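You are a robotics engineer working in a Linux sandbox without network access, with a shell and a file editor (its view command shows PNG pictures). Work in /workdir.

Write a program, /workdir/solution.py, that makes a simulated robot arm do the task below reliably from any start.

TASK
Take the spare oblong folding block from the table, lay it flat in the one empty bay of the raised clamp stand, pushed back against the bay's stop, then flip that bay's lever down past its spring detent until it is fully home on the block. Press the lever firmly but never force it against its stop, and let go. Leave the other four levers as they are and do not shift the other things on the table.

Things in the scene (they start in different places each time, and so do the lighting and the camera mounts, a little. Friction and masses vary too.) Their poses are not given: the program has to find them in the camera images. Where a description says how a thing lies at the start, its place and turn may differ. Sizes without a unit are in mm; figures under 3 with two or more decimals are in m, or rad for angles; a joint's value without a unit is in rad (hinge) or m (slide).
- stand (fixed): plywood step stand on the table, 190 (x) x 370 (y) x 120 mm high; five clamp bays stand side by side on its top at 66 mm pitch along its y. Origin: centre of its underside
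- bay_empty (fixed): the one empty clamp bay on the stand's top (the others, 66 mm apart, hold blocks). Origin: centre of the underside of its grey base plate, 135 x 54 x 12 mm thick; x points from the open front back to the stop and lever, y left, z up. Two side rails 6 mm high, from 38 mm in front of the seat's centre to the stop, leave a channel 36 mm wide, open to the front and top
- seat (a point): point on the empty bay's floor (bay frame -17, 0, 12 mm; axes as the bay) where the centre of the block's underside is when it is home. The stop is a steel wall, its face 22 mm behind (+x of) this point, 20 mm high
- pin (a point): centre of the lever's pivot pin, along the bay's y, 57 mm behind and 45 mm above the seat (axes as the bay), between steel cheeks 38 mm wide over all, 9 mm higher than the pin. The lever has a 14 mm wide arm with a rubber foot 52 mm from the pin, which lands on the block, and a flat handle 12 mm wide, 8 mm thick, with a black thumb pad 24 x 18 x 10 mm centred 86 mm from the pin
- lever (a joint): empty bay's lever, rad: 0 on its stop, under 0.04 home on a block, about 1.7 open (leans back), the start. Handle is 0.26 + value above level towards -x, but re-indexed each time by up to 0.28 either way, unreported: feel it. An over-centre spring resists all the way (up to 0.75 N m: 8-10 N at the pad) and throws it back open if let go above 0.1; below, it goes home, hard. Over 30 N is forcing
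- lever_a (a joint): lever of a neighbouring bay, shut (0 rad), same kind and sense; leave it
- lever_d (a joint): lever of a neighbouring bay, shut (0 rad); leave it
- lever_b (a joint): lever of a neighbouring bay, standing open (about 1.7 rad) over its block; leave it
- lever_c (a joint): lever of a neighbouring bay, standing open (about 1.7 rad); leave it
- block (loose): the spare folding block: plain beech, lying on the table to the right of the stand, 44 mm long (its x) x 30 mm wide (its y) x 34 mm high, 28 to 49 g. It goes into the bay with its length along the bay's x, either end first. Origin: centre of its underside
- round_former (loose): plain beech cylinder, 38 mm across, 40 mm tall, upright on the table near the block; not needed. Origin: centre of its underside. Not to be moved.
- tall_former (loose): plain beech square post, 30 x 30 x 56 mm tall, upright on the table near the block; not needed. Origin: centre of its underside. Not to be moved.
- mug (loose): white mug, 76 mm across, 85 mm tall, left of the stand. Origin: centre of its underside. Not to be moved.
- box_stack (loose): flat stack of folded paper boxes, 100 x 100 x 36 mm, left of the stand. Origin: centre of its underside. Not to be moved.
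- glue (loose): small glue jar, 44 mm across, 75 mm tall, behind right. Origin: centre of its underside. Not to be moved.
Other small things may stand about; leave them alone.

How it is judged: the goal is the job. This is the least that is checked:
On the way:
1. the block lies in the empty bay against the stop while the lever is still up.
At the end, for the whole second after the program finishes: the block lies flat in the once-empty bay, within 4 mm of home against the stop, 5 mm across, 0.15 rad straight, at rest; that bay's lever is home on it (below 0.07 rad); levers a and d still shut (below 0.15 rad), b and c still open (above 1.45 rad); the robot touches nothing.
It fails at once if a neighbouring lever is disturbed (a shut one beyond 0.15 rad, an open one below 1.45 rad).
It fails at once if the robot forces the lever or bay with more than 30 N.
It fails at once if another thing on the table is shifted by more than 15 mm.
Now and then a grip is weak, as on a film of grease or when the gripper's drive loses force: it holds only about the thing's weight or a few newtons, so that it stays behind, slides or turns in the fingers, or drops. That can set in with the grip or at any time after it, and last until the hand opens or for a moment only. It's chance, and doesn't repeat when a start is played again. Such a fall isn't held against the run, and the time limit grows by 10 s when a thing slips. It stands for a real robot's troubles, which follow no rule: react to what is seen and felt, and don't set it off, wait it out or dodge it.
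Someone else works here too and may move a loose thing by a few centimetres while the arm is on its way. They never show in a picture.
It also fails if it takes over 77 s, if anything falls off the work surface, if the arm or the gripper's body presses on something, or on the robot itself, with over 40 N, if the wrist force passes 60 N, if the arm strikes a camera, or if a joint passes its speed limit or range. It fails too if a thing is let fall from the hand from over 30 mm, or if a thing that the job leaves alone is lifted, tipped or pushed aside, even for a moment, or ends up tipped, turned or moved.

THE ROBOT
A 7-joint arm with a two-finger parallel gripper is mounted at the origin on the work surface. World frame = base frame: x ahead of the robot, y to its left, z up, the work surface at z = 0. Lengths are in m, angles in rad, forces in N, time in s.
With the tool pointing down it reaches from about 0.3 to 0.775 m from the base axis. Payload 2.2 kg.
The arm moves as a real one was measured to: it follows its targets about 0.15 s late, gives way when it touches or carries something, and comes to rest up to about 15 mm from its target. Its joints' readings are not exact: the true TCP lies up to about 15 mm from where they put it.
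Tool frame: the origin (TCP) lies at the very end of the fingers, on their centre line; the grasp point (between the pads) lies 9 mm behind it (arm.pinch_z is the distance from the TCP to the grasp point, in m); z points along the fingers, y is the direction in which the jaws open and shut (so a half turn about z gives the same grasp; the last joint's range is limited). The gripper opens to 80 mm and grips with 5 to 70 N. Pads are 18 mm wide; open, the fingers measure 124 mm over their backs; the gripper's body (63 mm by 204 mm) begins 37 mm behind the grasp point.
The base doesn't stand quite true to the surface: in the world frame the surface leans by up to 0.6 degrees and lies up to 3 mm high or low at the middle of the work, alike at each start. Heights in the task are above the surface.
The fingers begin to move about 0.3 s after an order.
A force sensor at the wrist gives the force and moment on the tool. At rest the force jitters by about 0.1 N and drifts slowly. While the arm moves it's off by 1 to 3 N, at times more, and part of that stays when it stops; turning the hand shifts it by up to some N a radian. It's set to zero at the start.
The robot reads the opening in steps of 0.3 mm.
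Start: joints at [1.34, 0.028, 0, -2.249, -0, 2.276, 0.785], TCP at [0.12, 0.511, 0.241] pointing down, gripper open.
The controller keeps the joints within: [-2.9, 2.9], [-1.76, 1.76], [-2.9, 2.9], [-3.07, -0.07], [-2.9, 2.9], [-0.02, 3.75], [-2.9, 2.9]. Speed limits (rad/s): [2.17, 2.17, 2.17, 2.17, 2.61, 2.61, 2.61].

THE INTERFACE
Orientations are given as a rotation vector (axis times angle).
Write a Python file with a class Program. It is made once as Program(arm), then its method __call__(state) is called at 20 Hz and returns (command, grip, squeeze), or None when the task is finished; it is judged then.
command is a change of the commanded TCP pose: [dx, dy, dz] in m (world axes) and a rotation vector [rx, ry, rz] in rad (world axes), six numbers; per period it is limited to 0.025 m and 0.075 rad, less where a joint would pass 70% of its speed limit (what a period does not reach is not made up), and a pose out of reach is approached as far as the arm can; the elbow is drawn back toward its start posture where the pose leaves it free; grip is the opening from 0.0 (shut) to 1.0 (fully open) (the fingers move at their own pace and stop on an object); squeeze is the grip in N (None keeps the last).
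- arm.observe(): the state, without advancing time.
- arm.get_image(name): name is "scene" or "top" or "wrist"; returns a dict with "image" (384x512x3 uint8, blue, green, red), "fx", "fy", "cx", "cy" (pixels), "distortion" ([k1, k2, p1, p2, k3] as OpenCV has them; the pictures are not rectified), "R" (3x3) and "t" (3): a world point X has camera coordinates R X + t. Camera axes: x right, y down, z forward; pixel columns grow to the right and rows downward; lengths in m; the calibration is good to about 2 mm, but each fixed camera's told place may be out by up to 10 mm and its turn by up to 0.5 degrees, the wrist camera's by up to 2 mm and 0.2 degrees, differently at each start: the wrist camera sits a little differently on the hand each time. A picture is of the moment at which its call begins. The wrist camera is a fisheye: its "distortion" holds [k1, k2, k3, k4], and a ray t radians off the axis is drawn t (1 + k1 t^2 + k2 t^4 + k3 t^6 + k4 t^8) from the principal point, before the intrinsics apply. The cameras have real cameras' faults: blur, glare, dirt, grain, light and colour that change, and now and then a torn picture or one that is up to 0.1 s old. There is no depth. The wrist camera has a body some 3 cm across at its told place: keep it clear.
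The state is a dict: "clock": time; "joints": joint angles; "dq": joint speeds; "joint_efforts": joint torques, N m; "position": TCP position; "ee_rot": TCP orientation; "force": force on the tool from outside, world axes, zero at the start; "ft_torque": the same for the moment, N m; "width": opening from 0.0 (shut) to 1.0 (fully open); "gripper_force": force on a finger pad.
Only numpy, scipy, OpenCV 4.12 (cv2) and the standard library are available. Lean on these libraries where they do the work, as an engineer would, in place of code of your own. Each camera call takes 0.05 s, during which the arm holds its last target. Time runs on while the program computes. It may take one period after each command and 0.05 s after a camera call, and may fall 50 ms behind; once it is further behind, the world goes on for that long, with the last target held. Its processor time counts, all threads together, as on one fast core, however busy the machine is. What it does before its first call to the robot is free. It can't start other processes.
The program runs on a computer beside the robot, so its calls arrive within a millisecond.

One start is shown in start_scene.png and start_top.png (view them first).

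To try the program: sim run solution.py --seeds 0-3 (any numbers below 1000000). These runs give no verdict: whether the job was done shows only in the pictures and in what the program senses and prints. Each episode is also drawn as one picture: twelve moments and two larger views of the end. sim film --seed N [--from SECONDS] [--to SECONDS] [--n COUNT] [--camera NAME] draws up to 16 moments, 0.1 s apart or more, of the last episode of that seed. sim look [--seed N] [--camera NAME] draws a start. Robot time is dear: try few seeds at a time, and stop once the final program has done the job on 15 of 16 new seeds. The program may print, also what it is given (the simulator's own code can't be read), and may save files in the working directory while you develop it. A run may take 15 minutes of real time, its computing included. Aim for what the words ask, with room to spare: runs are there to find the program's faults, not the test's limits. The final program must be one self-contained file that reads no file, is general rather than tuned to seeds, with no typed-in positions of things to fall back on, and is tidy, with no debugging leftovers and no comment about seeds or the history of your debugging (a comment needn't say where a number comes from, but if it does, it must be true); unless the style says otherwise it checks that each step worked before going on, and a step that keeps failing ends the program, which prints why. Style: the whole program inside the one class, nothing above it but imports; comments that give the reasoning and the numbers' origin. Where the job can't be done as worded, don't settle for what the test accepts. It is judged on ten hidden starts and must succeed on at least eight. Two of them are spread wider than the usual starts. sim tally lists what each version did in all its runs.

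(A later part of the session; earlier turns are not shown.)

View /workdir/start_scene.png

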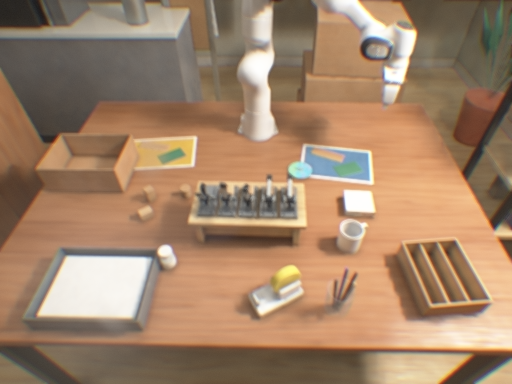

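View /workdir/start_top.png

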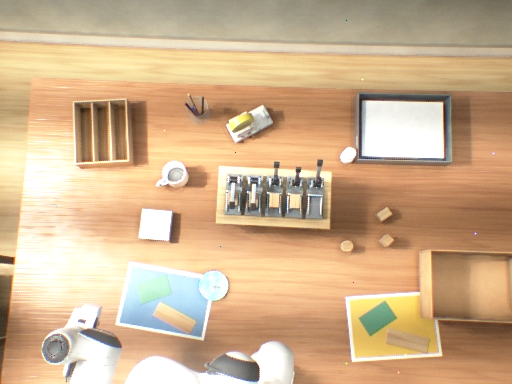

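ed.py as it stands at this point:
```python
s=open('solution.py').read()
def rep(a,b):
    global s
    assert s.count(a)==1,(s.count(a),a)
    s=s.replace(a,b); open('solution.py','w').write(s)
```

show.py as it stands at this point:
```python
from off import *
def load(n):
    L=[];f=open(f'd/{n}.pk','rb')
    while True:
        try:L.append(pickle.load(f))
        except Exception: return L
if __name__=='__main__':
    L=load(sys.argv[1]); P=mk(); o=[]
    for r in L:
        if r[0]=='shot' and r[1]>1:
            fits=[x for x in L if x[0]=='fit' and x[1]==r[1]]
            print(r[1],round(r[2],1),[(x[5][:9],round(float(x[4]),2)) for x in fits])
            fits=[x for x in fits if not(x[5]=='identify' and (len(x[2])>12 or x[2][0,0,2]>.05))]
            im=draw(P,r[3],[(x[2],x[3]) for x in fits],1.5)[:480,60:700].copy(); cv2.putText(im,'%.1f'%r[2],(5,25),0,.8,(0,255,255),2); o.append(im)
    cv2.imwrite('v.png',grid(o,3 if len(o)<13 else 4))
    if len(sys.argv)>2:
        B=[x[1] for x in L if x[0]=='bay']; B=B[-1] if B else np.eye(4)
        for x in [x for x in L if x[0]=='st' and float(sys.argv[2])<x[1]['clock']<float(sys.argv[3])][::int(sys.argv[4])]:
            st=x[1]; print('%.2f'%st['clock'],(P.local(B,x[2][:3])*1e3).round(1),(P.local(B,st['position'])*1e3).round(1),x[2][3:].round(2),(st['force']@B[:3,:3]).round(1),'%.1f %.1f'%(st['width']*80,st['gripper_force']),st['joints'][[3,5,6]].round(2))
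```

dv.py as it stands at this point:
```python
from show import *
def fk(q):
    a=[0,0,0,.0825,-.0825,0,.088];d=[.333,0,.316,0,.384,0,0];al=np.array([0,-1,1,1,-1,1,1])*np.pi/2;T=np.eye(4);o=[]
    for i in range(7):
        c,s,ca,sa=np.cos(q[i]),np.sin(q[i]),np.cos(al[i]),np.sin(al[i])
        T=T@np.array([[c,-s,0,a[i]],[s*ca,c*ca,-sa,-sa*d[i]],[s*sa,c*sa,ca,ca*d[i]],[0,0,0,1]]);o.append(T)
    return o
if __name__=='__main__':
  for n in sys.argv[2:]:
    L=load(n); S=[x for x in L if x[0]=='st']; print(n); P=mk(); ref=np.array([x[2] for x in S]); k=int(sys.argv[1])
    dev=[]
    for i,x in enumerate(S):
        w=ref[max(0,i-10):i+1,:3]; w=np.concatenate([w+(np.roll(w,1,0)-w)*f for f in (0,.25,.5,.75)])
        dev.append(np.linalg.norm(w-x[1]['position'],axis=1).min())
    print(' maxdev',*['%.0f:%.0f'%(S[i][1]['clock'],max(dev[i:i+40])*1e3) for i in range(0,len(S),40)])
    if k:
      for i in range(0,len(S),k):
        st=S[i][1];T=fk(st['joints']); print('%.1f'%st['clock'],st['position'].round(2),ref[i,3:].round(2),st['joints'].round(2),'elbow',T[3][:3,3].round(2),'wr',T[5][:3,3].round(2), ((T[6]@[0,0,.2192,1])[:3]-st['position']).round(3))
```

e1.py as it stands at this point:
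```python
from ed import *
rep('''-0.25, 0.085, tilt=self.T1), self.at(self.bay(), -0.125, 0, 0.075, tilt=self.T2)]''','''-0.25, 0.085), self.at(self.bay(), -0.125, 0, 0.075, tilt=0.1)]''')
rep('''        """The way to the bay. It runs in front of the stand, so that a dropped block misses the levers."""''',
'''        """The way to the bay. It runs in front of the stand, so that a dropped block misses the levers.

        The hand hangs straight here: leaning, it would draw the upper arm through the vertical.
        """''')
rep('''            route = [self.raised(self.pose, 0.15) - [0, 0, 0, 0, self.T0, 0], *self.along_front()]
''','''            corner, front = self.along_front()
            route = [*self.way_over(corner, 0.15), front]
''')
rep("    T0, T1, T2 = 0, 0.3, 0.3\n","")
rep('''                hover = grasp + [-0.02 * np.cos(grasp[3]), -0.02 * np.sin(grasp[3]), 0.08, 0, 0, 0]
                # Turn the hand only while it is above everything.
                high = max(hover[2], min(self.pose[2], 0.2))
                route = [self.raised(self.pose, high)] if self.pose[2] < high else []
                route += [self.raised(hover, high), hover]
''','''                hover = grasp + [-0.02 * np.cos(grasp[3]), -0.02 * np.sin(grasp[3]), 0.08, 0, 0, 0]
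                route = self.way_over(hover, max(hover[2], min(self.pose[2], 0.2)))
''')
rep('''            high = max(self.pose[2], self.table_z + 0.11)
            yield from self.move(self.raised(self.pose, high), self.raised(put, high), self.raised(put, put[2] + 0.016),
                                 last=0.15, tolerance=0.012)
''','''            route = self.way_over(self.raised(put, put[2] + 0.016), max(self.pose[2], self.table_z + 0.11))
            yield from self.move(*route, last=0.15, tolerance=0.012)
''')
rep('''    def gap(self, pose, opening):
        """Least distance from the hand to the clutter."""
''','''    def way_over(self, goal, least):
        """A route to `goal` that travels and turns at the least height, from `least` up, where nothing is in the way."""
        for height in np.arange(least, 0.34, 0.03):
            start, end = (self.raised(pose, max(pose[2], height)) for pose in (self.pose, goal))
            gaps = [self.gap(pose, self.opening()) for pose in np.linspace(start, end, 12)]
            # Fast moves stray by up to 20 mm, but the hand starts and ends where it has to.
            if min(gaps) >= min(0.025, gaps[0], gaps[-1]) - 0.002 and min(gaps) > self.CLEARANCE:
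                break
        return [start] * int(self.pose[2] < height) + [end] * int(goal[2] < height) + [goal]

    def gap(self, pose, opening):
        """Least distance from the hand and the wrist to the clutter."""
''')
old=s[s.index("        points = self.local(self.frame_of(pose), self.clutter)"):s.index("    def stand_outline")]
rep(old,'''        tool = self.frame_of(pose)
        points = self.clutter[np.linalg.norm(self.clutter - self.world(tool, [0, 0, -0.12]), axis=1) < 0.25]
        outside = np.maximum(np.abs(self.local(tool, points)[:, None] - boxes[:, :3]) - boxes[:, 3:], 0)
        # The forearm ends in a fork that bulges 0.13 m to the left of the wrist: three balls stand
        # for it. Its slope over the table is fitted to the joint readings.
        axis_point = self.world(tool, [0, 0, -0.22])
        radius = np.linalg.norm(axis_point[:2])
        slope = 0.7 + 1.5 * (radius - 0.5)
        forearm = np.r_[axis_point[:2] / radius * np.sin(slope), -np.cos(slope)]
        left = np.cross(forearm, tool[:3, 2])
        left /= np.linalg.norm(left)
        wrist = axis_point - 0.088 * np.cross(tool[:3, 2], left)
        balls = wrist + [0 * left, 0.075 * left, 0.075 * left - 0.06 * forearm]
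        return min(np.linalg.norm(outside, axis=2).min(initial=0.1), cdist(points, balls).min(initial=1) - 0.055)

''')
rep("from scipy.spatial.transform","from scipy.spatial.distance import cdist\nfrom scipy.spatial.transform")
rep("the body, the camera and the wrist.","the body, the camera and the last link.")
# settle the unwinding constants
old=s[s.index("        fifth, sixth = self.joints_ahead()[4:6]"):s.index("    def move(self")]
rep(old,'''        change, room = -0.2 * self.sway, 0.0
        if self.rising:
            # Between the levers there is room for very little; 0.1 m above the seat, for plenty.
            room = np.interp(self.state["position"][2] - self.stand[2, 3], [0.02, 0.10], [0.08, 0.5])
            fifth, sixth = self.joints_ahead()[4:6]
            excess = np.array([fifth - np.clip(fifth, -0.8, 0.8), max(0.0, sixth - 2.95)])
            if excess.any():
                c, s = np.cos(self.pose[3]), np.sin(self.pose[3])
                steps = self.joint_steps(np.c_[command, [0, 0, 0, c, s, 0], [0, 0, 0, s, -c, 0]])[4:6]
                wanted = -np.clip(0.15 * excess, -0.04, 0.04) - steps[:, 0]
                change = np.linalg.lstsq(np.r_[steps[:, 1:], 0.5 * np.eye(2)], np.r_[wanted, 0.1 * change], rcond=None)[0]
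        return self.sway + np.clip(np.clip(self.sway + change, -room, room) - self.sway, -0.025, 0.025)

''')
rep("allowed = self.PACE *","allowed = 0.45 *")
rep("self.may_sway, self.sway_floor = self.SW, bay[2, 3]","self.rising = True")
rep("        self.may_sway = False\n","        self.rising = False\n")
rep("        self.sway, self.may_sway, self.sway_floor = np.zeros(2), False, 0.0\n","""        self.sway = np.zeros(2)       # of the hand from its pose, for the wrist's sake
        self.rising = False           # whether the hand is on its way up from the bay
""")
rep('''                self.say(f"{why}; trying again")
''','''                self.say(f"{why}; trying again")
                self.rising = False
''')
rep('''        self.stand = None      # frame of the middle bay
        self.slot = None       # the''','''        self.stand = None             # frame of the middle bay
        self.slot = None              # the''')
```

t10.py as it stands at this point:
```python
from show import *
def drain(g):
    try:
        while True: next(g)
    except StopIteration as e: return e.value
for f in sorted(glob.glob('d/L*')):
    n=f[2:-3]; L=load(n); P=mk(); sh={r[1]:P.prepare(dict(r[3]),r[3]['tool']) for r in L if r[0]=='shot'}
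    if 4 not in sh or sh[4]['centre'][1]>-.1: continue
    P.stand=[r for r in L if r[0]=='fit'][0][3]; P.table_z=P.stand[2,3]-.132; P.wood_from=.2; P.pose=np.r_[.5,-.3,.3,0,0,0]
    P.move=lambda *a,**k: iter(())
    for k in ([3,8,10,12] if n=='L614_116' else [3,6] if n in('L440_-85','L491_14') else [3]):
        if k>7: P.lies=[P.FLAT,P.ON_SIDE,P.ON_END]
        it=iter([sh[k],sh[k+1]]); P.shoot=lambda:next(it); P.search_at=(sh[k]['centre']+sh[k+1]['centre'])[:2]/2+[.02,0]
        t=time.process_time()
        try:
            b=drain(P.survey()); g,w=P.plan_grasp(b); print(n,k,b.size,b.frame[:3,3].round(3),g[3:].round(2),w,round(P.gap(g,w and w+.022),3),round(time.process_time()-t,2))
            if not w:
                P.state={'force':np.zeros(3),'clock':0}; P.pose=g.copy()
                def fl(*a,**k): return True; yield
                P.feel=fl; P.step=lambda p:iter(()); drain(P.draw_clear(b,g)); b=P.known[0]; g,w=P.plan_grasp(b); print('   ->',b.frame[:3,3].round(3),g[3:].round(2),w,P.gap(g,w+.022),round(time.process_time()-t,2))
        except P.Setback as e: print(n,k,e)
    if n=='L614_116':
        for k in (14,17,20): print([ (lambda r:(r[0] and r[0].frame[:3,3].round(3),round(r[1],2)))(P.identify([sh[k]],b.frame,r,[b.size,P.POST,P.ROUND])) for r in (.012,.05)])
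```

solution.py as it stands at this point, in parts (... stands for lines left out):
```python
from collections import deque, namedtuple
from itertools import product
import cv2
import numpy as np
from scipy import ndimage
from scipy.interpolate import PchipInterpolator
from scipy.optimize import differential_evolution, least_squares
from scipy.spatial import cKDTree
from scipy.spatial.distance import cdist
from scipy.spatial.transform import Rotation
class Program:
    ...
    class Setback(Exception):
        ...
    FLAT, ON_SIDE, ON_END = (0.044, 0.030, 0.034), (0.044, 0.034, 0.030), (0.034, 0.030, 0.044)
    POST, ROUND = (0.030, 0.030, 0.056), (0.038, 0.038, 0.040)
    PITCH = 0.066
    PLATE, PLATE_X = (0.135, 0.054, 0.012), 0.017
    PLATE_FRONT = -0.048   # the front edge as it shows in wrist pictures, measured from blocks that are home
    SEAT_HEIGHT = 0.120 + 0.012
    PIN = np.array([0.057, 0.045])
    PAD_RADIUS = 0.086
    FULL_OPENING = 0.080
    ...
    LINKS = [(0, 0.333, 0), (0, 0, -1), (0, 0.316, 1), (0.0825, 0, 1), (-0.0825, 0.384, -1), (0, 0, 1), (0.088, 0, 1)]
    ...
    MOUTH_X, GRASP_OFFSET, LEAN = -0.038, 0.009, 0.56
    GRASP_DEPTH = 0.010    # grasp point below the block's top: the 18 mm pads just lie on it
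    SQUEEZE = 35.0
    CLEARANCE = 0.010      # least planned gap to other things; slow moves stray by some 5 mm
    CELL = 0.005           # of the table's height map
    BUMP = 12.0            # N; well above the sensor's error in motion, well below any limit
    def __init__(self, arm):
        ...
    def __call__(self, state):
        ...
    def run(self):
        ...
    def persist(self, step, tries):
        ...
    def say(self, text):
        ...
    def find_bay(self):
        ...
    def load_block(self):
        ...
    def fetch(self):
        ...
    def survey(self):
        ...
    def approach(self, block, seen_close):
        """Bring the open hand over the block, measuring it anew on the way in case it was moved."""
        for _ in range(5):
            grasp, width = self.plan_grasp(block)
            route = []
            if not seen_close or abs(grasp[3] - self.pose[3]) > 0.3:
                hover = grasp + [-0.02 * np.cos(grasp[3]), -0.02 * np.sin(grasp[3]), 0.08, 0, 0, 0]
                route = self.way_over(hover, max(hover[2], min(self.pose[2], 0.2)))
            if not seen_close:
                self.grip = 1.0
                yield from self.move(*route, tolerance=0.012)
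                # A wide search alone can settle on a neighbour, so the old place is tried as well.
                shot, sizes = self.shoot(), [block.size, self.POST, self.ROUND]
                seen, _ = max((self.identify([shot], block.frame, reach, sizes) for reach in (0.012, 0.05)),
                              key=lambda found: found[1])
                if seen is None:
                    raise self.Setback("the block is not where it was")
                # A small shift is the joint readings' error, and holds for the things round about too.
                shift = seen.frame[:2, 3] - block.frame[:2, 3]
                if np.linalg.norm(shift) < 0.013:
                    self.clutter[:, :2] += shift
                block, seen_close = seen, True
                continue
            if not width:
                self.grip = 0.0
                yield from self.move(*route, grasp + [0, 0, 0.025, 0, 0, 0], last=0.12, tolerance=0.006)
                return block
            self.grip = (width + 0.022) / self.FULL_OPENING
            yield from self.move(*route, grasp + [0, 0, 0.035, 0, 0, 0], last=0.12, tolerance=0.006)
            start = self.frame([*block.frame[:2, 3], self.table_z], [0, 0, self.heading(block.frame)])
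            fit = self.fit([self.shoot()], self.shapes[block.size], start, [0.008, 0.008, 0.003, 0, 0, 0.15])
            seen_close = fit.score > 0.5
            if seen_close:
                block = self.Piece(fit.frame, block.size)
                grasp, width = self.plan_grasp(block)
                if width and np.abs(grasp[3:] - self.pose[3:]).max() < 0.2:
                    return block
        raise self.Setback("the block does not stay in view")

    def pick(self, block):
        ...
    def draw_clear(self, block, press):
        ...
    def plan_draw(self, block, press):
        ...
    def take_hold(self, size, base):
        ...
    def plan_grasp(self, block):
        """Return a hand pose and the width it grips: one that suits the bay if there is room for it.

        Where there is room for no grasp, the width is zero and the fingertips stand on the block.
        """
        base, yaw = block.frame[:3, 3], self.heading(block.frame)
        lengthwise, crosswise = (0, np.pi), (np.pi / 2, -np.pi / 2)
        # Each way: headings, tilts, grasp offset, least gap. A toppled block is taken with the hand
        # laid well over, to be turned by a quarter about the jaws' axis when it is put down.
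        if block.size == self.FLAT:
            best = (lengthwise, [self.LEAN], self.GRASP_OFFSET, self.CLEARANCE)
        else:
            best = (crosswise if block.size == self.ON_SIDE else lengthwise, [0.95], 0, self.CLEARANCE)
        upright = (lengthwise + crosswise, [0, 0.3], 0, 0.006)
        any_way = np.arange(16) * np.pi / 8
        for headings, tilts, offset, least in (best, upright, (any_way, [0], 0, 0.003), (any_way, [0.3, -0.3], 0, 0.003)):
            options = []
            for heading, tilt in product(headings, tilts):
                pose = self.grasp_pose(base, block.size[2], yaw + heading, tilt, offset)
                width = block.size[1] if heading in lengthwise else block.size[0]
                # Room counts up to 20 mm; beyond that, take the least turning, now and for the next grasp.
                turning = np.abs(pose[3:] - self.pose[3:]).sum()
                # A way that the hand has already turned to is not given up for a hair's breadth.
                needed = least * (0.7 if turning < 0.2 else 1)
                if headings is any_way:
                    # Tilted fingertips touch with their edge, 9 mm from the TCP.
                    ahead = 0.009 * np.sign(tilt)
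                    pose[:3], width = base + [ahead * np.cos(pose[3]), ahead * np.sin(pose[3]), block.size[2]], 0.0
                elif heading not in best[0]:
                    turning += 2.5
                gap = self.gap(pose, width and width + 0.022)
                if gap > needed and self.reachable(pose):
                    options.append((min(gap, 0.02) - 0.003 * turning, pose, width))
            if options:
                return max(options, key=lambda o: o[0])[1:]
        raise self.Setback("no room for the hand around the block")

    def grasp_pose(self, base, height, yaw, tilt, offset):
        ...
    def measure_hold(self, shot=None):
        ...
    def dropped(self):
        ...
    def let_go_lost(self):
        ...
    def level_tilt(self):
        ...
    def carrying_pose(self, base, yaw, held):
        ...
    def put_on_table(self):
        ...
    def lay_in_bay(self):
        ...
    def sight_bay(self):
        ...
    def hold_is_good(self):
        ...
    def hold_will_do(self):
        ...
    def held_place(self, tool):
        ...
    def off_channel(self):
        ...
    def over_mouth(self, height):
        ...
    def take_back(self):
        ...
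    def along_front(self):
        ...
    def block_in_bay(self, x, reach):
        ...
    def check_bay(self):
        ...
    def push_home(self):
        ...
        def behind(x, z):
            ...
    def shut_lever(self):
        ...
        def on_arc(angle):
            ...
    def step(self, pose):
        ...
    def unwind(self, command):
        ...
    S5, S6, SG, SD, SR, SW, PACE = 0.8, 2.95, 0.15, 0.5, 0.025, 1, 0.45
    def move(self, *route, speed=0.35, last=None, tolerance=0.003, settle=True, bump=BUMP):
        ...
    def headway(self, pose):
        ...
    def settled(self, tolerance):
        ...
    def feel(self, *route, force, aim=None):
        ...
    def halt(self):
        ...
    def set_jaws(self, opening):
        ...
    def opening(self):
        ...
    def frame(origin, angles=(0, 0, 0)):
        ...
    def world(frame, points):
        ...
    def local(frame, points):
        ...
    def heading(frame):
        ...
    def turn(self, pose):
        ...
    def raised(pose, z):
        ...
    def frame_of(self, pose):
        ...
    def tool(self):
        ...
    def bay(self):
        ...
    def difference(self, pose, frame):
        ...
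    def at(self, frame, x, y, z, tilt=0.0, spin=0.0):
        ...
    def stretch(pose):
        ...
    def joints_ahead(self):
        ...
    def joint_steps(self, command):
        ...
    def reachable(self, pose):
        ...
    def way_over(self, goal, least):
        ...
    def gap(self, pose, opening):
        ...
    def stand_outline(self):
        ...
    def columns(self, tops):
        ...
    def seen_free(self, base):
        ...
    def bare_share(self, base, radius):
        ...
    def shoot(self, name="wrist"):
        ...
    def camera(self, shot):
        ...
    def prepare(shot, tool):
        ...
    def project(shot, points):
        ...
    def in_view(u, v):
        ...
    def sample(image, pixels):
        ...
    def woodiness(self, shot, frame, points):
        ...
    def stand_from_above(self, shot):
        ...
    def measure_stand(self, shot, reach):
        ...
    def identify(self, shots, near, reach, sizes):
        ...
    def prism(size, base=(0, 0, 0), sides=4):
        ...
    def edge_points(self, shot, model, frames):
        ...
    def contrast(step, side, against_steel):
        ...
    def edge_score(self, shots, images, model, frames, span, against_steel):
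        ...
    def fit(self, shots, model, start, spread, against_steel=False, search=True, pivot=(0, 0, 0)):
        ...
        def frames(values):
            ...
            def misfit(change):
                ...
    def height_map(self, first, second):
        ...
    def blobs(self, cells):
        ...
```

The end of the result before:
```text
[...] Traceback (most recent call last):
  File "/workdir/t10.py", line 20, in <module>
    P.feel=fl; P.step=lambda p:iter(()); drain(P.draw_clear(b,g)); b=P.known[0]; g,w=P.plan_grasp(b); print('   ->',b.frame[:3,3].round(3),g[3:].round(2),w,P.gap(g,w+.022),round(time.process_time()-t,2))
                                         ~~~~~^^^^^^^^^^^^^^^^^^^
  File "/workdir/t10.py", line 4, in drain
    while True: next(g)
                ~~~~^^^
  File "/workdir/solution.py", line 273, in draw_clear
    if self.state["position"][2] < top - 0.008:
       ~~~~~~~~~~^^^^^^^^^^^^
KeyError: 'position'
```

```bash
cd /workdir && (echo "from ed import *"; sed -n '/^# settle the unwinding/,$p' e1.py) > e2.py && python e2.py; sed -i "s/'clock':0}/'clock':0,'position':np.ones(3)}/" t10.py; python t10.py; OMP_NUM_THREADS=1 python mock.py 300 | cut -c1-220
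```

```text
L440_-85 3 (0.044, 0.03, 0.034) [ 0.522 -0.372  0.003] [1.47 0.3  0.  ] 0.0 0.017 1.58
[  0.0 s] drawing the block into the open
   -> [ 0.549 -0.436  0.003] [0.69 0.56 0.  ] 0.03 0.030502902627095964 1.85
seed 153 r 0.592 rel 0.202 ok False flip False at  why pre the arm does not reach its pose t 13.100 q5 0.277 q7 1.491 q1 2.880 q6 3.730 dev 0 when  sway 0.000
n 300 fail 1 flip 0 q5>2 58 q5lim 0 q1>2,2.5 [24, 3] q7lim 1 dev>12,18,25 [62, 21, 3] t 26.8
Traceback (most recent call last):
  File "/workdir/t10.py", line 13, in <module>
    it=iter([sh[k],sh[k+1]]); P.shoot=lambda:next(it); P.search_at=(sh[k]['centre']+sh[k+1]['centre'])[:2]/2+[.02,0]
             ~~^^^
KeyError: 6
```

```bash
cd /workdir && sed -i "s/\[3,6\] if n in('L440_-85','L491_14') else \[3\]/[3]/" t10.py; python t10.py; cat > t13.py <<'EOF'
# Monte Carlo of table layouts for the planner
from show import *
from multiprocessing import Pool
import io,contextlib
from scipy.spatial import cKDTree
def disc(c,r,h,sq=False):
    g=np.mgrid[-.04:.0401:.005,-.04:.0401:.005].reshape(2,-1).T; g=g[np.linalg.norm(g,axis=1)<r]; return np.c_[g+c,np.full(len(g),h)]
def one(seed):
    r=np.random.default_rng(seed); P=mk(); P.stand=P.frame([r.uniform(.44,.63),r.uniform(-.085,.2),.132],[0,0,r.uniform(-.15,.15)]); P.slot=0
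    P.state={'width':.6,'clock':0}
    def ds(p): return np.max(np.abs(P.local(P.stand,np.r_[p,0])[:2]-[.012,0])-[.095,.185])
    while True:
        c=np.c_[r.uniform(.38,.62,3),r.uniform(-.44,-.17,3)]
        if min(ds(p) for p in c)>.04 and min(np.linalg.norm(c[i]-c[j]) for i,j in((0,1),(0,2),(1,2)))>.06: break
    if r.random()<.45:
        while True:
            a=r.uniform(0,7); b=c[0]+r.uniform(.015,.035)*np.array([np.cos(a),np.sin(a)])
            if ds(b)>.03 and np.linalg.norm(c[1:]-b,axis=1).min()>.047: c[0]=b;break
    g=np.mgrid[.25:.415:.005,-.75:-.49:.005].reshape(2,-1).T; g=g[(g[:,0]>.395)|(g[:,1]>-.51)]
    t=np.mgrid[.70:.72:.005,-.6:-.33:.005].reshape(2,-1).T
    tops=np.vstack([disc(c[1],.025,.04),disc(c[2],.024,.056),disc([.69,-.29],.025,.075),np.c_[g,np.full(len(g),.12)],np.c_[t,np.full(len(t),.055)]])
    P.clutter=P.columns(np.vstack([tops,P.stand_outline()]))
    G=np.mgrid[.28:.7:.005,-.62:-.03:.005].reshape(2,-1).T; G=G[(cKDTree(np.vstack([tops[:,:2],c[:1]])).query(G)[0]>.012)&~((G[:,0]<.41)&(G[:,1]<-.49))]; G=G[[ds(p)>.01 for p in G]]; P.bare=cKDTree(G)
    P.pose=np.r_[.45,-.4,.3,0,0,0]; b=P.Piece(P.frame([*c[0],0],[0,0,r.uniform(-3,3)]),P.FLAT)
    try:
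        g,w=P.plan_grasp(b)
        if w: return 'lean' if g[4]==.56 else 'upright'
        k='draw%.1f'%abs(g[4]); P.pose=g; p,sh=P.plan_draw(b,g); g,w=P.plan_grasp(P.Piece(P.frame(sh[:3])@b.frame,b.size))
        return k+(' lean' if g[4]==.56 else ' upright' if w else ' again')
    except P.Setback as e: return str(e)+' %.3f'%ds(c[0])
if __name__=='__main__':
    from collections import Counter
    with Pool(4) as p: print(Counter(p.map(one,range(600))))
EOF
OMP_NUM_THREADS=1 python t13.py
```

```text
L440_-85 3 (0.044, 0.03, 0.034) [ 0.522 -0.372  0.003] [1.47 0.3  0.  ] 0.0 0.017 1.68
[  0.0 s] drawing the block into the open
   -> [ 0.549 -0.436  0.003] [0.69 0.56 0.  ] 0.03 0.030502902627095964 1.94
L452_-28 3 (0.044, 0.03, 0.034) [ 0.465 -0.37   0.005] [0.26 0.56 0.  ] 0.03 0.025 1.28
L461_128 3 (0.044, 0.03, 0.034) [ 0.548 -0.174  0.003] [1.83 0.3  0.  ] 0.03 0.016 1.25
L476_182 3 (0.044, 0.03, 0.034) [ 0.528 -0.273  0.005] [-2.11  0.56  0.  ] 0.03 0.037 1.23
L485_-34 3 (0.044, 0.03, 0.034) [ 0.546 -0.343  0.003] [1.14 0.3  0.  ] 0.03 0.011 0.95
L488_167 3 (0.044, 0.03, 0.034) [ 0.419 -0.428  0.004] [0.52 0.   0.  ] 0.03 0.026 1.34
L491_14 3 (0.044, 0.03, 0.034) [ 0.47  -0.264  0.002] [2.13 0.3  0.  ] 0.03 0.018 1.19
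L530_-10 3 (0.044, 0.03, 0.034) [ 0.549 -0.304  0.   ] [1.21 0.56 0.  ] 0.03 0.027 1.26
L530_140 3 (0.044, 0.03, 0.034) [ 0.439 -0.446  0.006] [0.35 0.   0.  ] 0.03 0.028 1.12
L551_182 3 (0.044, 0.03, 0.034) [ 0.593 -0.392  0.005] [-0.04  0.    0.  ] 0.044 0.044 1.57
L557_203 3 (0.044, 0.03, 0.034) [ 0.433 -0.287  0.005] [-1.38  0.56  0.  ] 0.03 0.058 0.94
L566_-7 3 (0.044, 0.03, 0.034) [ 0.383 -0.354  0.001] [0.65 0.   0.  ] 0.044 0.022 1.2
L566_-70 3 (0.044, 0.03, 0.034) [ 0.381 -0.426  0.003] [1.8 0.  0. ] 0.044 0.036 1.17
L566_101 3 (0.044, 0.03, 0.034) [ 0.531 -0.404  0.005] [-0.81  0.    0.  ] 0.044 0.029 1.21
L581_41 3 (0.044, 0.03, 0.034) [ 0.457 -0.229  0.006] [0.37 0.56 0.  ] 0.03 0.014 1.24
L611_8 3 (0.044, 0.03, 0.034) [ 0.489 -0.277  0.002] [1.23 0.   0.  ] 0.03 0.03 1.59
L614_116 3 (0.044, 0.03, 0.034) [ 0.61  -0.23   0.004] [0.02 0.56 0.  ] 0.03 0.026 1.38
L614_116 8 (0.044, 0.03, 0.034) [ 0.396 -0.115  0.007] [-1.5   0.56  0.  ] 0.03 0.02 1.53
L614_116 10 (0.044, 0.03, 0.034) [ 0.396 -0.114  0.007] [-1.47  0.56  0.  ] 0.03 0.018 1.27
L614_116 12 (0.044, 0.034, 0.03) [ 0.395 -0.114  0.004] [0.06 0.   0.  ] 0.044 0.04 1.33
[(array([ 0.398, -0.111,  0.004]), np.float64(0.62)), (array([ 0.398, -0.111,  0.004]), np.float64(0.62))]
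[(array([ 0.398, -0.111,  0.004]), np.float64(0.62)), (array([ 0.358, -0.16 ,  0.007]), np.float64(0.53))]
[(array([ 0.398, -0.111,  0.004]), np.float64(0.64)), (None, 0.0)]
L620_137 3 (0.044, 0.03, 0.034) [ 0.476 -0.203  0.005] [-0.34  0.56  0.  ] 0.03 0.072 1.17
L623_59 3 (0.044, 0.03, 0.034) [ 0.457 -0.186  0.005] [0.35 0.   0.  ] 0.03 0.016 1.24
Counter({'lean': 285, 'upright': 232, 'draw0.0 lean': 27, 'draw0.3 lean': 23, 'draw0.3 upright': 7, 'no room for the hand around the block 0.055': 3, 'no room for the hand around the block 0.058': 2, 'draw0.0 upright': 2, 'draw0.3 again': 2, 'no room for the hand around the block 0.047': 1, 'no room for the hand around the block 0.045': 1, 'no room for the hand around the block 0.057': 1, 'no room for the hand around the block 0.056': 1, 'no room for the hand around the block 0.070': 1, 'no room for the hand around the block 0.066': 1, 'no room for the hand around the block 0.064': 1, 'no room for the hand around the block 0.048': 1, 'no room for the hand around the block 0.060': 1, 'no room for the hand around the block 0.051': 1, 'no room for the hand around the block 0.067': 1, 'no room for the hand around the block 0.054': 1, 'no room for the hand around the block 0.038': 1, 'no room for the hand around the block 0.072': 1, 'no room for the hand around the block 0.040': 1, 'no room for the hand around the block 0.044': 1, 'no room for the hand around the block 0.043': 1})
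```

```bash
cd /workdir && cat > e1.py <<'EOF'
from ed import *
rep('''        upright = (lengthwise + crosswise, [0, 0.3], 0, 0.006)
        any_way = np.arange(16) * np.pi / 8
        for headings, tilts, offset, least in (best, upright, (any_way, [0], 0, 0.003), (any_way, [0.3, -0.3], 0, 0.003)):
''','''        any_way = np.arange(16) * np.pi / 8
        ways = [best, (lengthwise + crosswise, [0, 0.3], 0, 0.006), (lengthwise + crosswise, [0.55, 0.8], 0, 0.006),
                (any_way, [0], 0, 0.003), (any_way, [-0.3, 0.3, 0.6], 0, 0.003)]
        for headings, tilts, offset, least in ways:
''')
rep('''        if width and np.abs''','''        if width and np.abs''') if 0 else None
EOF
python e1.py; OMP_NUM_THREADS=1 python t13.py; sim run dev.py --seeds 20,21,23
```

```text
Counter({'lean': 285, 'upright': 249, 'draw0.6 lean': 22, 'draw0.0 lean': 20, 'draw0.3 lean': 8, 'draw0.6 again': 5, 'draw0.6 upright': 4, 'draw0.3 upright': 2, 'draw0.0 upright': 2, 'no room for the hand around the block 0.048': 1, 'draw0.3 again': 1, 'no room for the hand around the block 0.040': 1})
seed 20: ran (58.79 s, 2.69 s of it while the program computed)
  peaks (forces smoothed over 0.04 s; joint_speed as a share of its limit): {'wrist_N': 15.19, 'joint_speed': 0.53}; upsets: ['block was moved 26 mm at 12.0 s']
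  printed:
    log L440_-85
    [  3.6 s] the empty bay is number 1 from the left
    [  9.2 s] plan (0.044, 0.03, 0.034) [ 0.522 -0.372  0.003] [2.262 0.55  0.   ] gap 0.016
    [ 14.7 s] plan (0.044, 0.03, 0.034) [ 0.502 -0.356  0.006] [2.255 0.6   0.   ] gap 0.018
    [ 16.6 s] drawing the block into the open
    [ 18.0 s] feel True tcp [  72.954 -399.862  -91.249]
    [ 20.0 s] plan (0.044, 0.03, 0.034) [ 0.487 -0.393  0.006] [0.684 0.56  0.   ] gap 0.014
    [ 23.2 s] plan (0.044, 0.03, 0.034) [ 0.491 -0.389  0.003] [0.969 0.56  0.   ] gap 0.017
    [ 25.5 s] plan (0.044, 0.03, 0.034) [ 0.491 -0.39   0.005] [0.961 0.56  0.   ] gap 0.018
    [ 29.3 s] held [-4.846 -0.754 17.741] tilt 0.559 w 0.0296
    [ 34.9 s] held [-4.935 -0.542 17.832] tilt 0.560 w 0.0296
    [ 34.9 s] sight [-35.986  -4.154  21.963]
    [ 36.6 s] feel True tcp [-42.729  -0.703  18.098]
    [ 36.8 s] held [-4.974 -0.564 17.849] tilt 0.558 w 0.0296
    [ 36.8 s] sight [-36.562  -0.23    0.029]
    [ 43.4 s] feel True tcp [-33.593  -0.338  12.811]
    [ 47.6 s] in bay (0.044, 0.03, 0.034) [-0.972  0.768  0.   ] -0.005
    [ 47.6 s] the block is home (-1.0 mm along, +0.8 mm across, -0.00 rad)
    [ 57.5 s] done: the block is home and the lever is shut on it
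seed 21: ran (64.67 s, 2.77 s of it while the program computed)
  peaks (forces smoothed over 0.04 s; joint_speed as a share of its limit): {'wrist_N': 15.14, 'joint_speed': 0.69}
  printed:
    log L530_140
    [  3.4 s] the empty bay is number 5 from the left
    [  7.7 s] plan (0.044, 0.03, 0.034) [ 0.439 -0.446  0.006] [0.347 0.    0.   ] gap 0.028
    [ 11.0 s] plan (0.044, 0.03, 0.034) [ 0.443 -0.443  0.004] [0.34 0.   0.  ] gap 0.026
    [ 13.2 s] plan (0.044, 0.03, 0.034) [ 0.443 -0.442  0.006] [0.327 0.    0.   ] gap 0.028
    [ 17.0 s] held [-3.295 -1.652 14.739] tilt 0.059 w 0.0296
    [ 17.0 s] putting the block down to take a better hold
    [ 21.4 s] feel True tcp [  -0.884 -474.6   -115.273]
    [ 22.1 s] plan (0.044, 0.03, 0.034) [ 0.576 -0.479  0.008] [0.327 0.56  0.   ] gap 0.036
    [ 24.4 s] plan (0.044, 0.03, 0.034) [ 0.578 -0.48   0.005] [0.339 0.56  0.   ] gap 0.035
    [ 28.6 s] the block has slipped from the jaws; trying again
    [ 30.6 s] plan (0.044, 0.03, 0.034) [ 0.581 -0.492  0.004] [0.416 0.56  0.   ] gap 0.033
    [ 32.8 s] plan (0.044, 0.03, 0.034) [ 0.582 -0.491  0.004] [0.418 0.56  0.   ] gap 0.034
    [ 36.8 s] held [-4.152 -1.379 15.74 ] tilt 0.558 w 0.0296
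    [ 42.4 s] held [-3.641 -0.935 14.591] tilt 0.558 w 0.0296
    [ 42.4 s] sight [-38.572  -4.826  22.094]
    [ 44.2 s] feel True tcp [-42.31   -1.423  13.387]
    [ 44.4 s] held [-3.572 -0.844 14.286] tilt 0.558 w 0.0296
    [ 44.4 s] sight [-37.946   0.142   0.287]
    [ 51.3 s] feel True tcp [-33.274   0.166  13.894]
    [ 54.7 s] in bay (0.044, 0.03, 0.034) [ 0.501 -1.373  0.   ] 0.021
    [ 54.7 s] the block is home (+0.5 mm along, -1.4 mm across, +0.02 rad)
    [ 63.4 s] done: the block is home and the lever is shut on it
seed 23: ran (60.46 s, 2.26 s of it while the program computed)
  peaks (forces smoothed over 0.04 s; joint_speed as a share of its limit): {'wrist_N': 12.26, 'joint_speed': 0.61}; upsets: ['block was moved 27 mm at 10.2 s']
  printed:
    log L491_14
    [  3.9 s] the empty bay is number 4 from the left
    [  8.1 s] plan (0.044, 0.03, 0.034) [ 0.469 -0.261  0.002] [2.094 0.3   0.   ] gap 0.019
    [ 12.9 s] plan (0.044, 0.03, 0.034) [ 0.494 -0.248  0.005] [1.775 0.6   0.   ] gap 0.031
    [ 15.6 s] drawing the block into the open
    [ 17.0 s] feel True tcp [  48.1   -182.864  -95.177]
    [ 21.3 s] plan (0.044, 0.03, 0.034) [ 0.373 -0.298  0.005] [2.167 0.56  0.   ] gap 0.024
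    [ 23.3 s] plan (0.044, 0.03, 0.034) [ 0.371 -0.3    0.005] [2.185 0.56  0.   ] gap 0.026
    [ 25.6 s] plan (0.044, 0.03, 0.034) [ 0.372 -0.299  0.006] [2.198 0.56  0.   ] gap 0.027
    [ 29.7 s] held [-2.553 -0.189 16.358] tilt 0.551 w 0.0296
    [ 36.0 s] held [-2.609 -0.281 15.782] tilt 0.553 w 0.0296
    [ 36.0 s] sight [-37.752  -3.249  24.212]
    [ 37.6 s] feel True tcp [-43.704  -0.191  13.731]
    [ 37.8 s] held [-2.704 -0.233 15.351] tilt 0.554 w 0.0296
    [ 37.8 s] sight [-37.687  -0.103   0.232]
    [ 44.7 s] feel True tcp [-32.047  -0.145  13.974]
    [ 49.3 s] in bay (0.044, 0.03, 0.034) [-0.587 -1.247  0.   ] 0.008
    [ 49.3 s] the block is home (-0.6 mm along, -1.2 mm across, +0.01 rad)
    [ 59.2 s] done: the block is home and the lever is shut on it
seed 20 drawn, picture: /workdir/pics/film_64_20.png
seed 21 drawn, picture: /workdir/pics/film_64_21.png
seed 23 drawn, picture: /workdir/pics/film_64_23.png
3 run
```

```bash
cd /workdir && python show.py L530_140 25.5 28.8 3 | cut -c1-140; cp v.png a.png; python show.py L440_-85 >/dev/null; python dv.py 0 L440_-85 L530_140 L491_14;  python -c "
import cv2,numpy as np
a,b=[cv2.imread(f) for f in('a.png','v.png')]
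cv2.imwrite('v.png',np.vstack([a[480:1440,:1920],(255*(b[:1440,:1920]/255.)**.65).astype(np.uint8)]))"
```

View /workdir/v.png

```text
2 3.4 [('measure_s', 0.56)]
3 6.2 [('identify', 0.48), ('identify', 0.64), ('identify', 0.63), ('identify', 0.54)]
4 7.7 []
5 11.0 [('identify', 0.68), ('identify', 0.52), ('identify', 0.4), ('identify', 0.68), ('identify', 0.52), ('identify', 0.4)]
6 13.2 [('approach', 0.63)]
7 17.0 [('measure_h', 0.63), ('measure_h', 0.58), ('measure_h', 0.67)]
8 24.4 [('approach', 0.7)]
9 30.6 [('identify', 0.76), ('identify', 0.52), ('identify', 0.42), ('identify', 0.76), ('identify', 0.55), ('identify', 0.45)]
10 32.8 [('approach', 0.72)]
11 36.8 [('measure_h', 0.76)]
12 42.4 [('measure_s', 0.42), ('measure_h', 0.78)]
13 44.4 [('measure_s', 0.44), ('measure_h', 0.8)]
14 54.7 [('measure_s', 0.5), ('block_in_', 0.76)]
15 63.4 []
25.51 [  -9.2 -479.5 -110.2] [ -14.6 -474.7 -106.5] [0.34 0.56 0.  ] [ 0.2 -0.3  0.2] 52.2 0.0 [-1.53  2.63 -0.76]
25.66 [  -9.2 -479.5 -110.2] [ -11.8 -477.6 -108.4] [0.34 0.56 0.  ] [ 0.  -0.4 -0. ] 52.2 0.0 [-1.51  2.63 -0.76]
25.81 [  -9.2 -479.5 -110.2] [  -9.1 -480.  -109.2] [0.34 0.56 0.  ] [-0.2 -0.2  0.1] 52.2 0.0 [-1.49  2.63 -0.76]
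25.96 [  -9.2 -479.5 -110.2] [  -7.7 -481.1 -110.3] [0.34 0.56 0.  ] [0.1 0.2 0.2] 52.2 0.0 [-1.48  2.63 -0.76]
26.11 [  -9.2 -479.5 -110.2] [  -7.6 -481.4 -111.1] [0.34 0.56 0.  ] [-0.  -0.   0.2] 52.2 0.0 [-1.48  2.63 -0.76]
26.26 [  -9.2 -479.5 -110.2] [  -7.8 -481.5 -111.2] [0.34 0.56 0.  ] [-0.1 -0.2  0.2] 52.2 0.0 [-1.48  2.63 -0.76]
26.41 [  -9.2 -479.5 -110.2] [  -7.8 -481.5 -111.3] [0.34 0.56 0.  ] [-0.  -0.2  0.1] 49.9 0.0 [-1.48  2.63 -0.76]
26.56 [  -9.2 -479.5 -110.2] [  -7.9 -481.5 -111.4] [0.34 0.56 0.  ] [-0.  -0.1  0.1] 36.3 0.0 [-1.48  2.63 -0.76]
26.71 [  -9.2 -479.5 -110.2] [  -7.8 -481.5 -111.4] [0.34 0.56 0.  ] [-0.2  0.1  0.2] 29.6 35.0 [-1.48  2.63 -0.76]
26.86 [  -9.2 -479.5 -108.7] [  -7.8 -481.6 -111.4] [0.34 0.56 0.  ] [-0.1  0.   0.4] 29.9 6.2 [-1.48  2.63 -0.76]
27.01 [  -9.2 -479.5 -104. ] [  -7.8 -481.6 -111.3] [0.34 0.56 0.  ] [-0.2  0.1 -0.2] 29.9 2.0 [-1.48  2.63 -0.76]
27.16 [  -9.2 -479.5  -96.3] [  -7.2 -482.6 -110.2] [0.34 0.56 0.  ] [ 0.  -0.1 -0.2] 29.9 2.0 [-1.48  2.63 -0.76]
27.31 [  -9.2 -479.5  -89.6] [  -5.8 -484.7 -105.1] [0.34 0.56 0.  ] [-0.2 -0.6 -0.5] 29.9 2.0 [-1.48  2.63 -0.76]
27.46 [  -9.2 -479.5  -85.9] [  -3.6 -486.8  -95.3] [0.34 0.56 0.  ] [-0.1 -0.1 -0.2] 29.9 2.0 [-1.48  2.62 -0.76]
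27.61 [  -9.2 -479.5  -85.2] [  -2.5 -486.5  -87.9] [0.34 0.56 0.  ] [-0.1 -0.2  0.2] 27.3 0.1 [-1.48  2.61 -0.76]
27.76 [  -9.2 -479.5  -85.2] [  -3.5 -483.5  -86.1] [0.34 0.56 0.  ] [ 0.2 -0.3  0.3] 2.5 0.0 [-1.49  2.6  -0.76]
27.91 [  -9.2 -479.5  -85.2] [  -5.4 -481.9  -86.5] [0.34 0.56 0.  ] [-0.1 -0.1  0. ] 0.3 0.0 [-1.5   2.6  -0.76]
28.06 [  -9.2 -479.5  -85.2] [  -5.8 -481.7  -86.6] [0.34 0.56 0.  ] [-0.1 -0.2 -0. ] 6.7 0.0 [-1.5   2.6  -0.76]
28.21 [  -9.2 -479.5  -85.2] [  -5.8 -481.7  -86.6] [0.34 0.56 0.  ] [ 0.1 -0.2 -0. ] 21.0 0.0 [-1.5   2.6  -0.76]
28.36 [  -9.2 -479.5  -85.2] [  -5.9 -481.7  -86.6] [0.34 0.56 0.  ] [ 0.1 -0.3  0.1] 35.9 0.0 [-1.5   2.6  -0.76]
28.51 [  -9.2 -479.5  -85.2] [  -5.9 -481.8  -86.6] [0.34 0.56 0.  ] [ 0.  -0.2 -0. ] 45.5 0.0 [-1.5   2.6  -0.76]
28.66 [  -9.2 -479.5  -82.8] [  -6.  -481.8  -86.6] [0.34 0.56 0.  ] [-0.  -0.3  0.1] 46.1 0.0 [-1.5   2.6  -0.76]
L440_-85
 maxdev 0:12 2:10 5:10 7:9 9:5 12:6 14:5 17:4 19:6 21:4 23:9 26:6 28:10 30:6 32:14 34:5 36:5 38:5 40:9 42:9 44:11 46:8 49:8 51:2 53:6 55:8 57:3
L530_140
 maxdev 0:11 2:19 5:11 7:14 10:9 12:10 14:9 16:16 19:14 21:12 23:12 25:10 27:10 29:9 32:7 34:11 36:15 38:15 40:7 43:6 45:14 47:11 49:4 51:10 53:6 55:10 57:7 59:6 61:8
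L491_14
 maxdev 0:12 2:10 5:10 7:7 10:7 12:8 14:7 16:6 18:1 20:8 22:6 25:5 27:5 29:7 31:5 33:10 35:4 38:10 40:9 42:9 44:17 46:14 48:10 50:10 52:4 54:6 56:9 58:7
```

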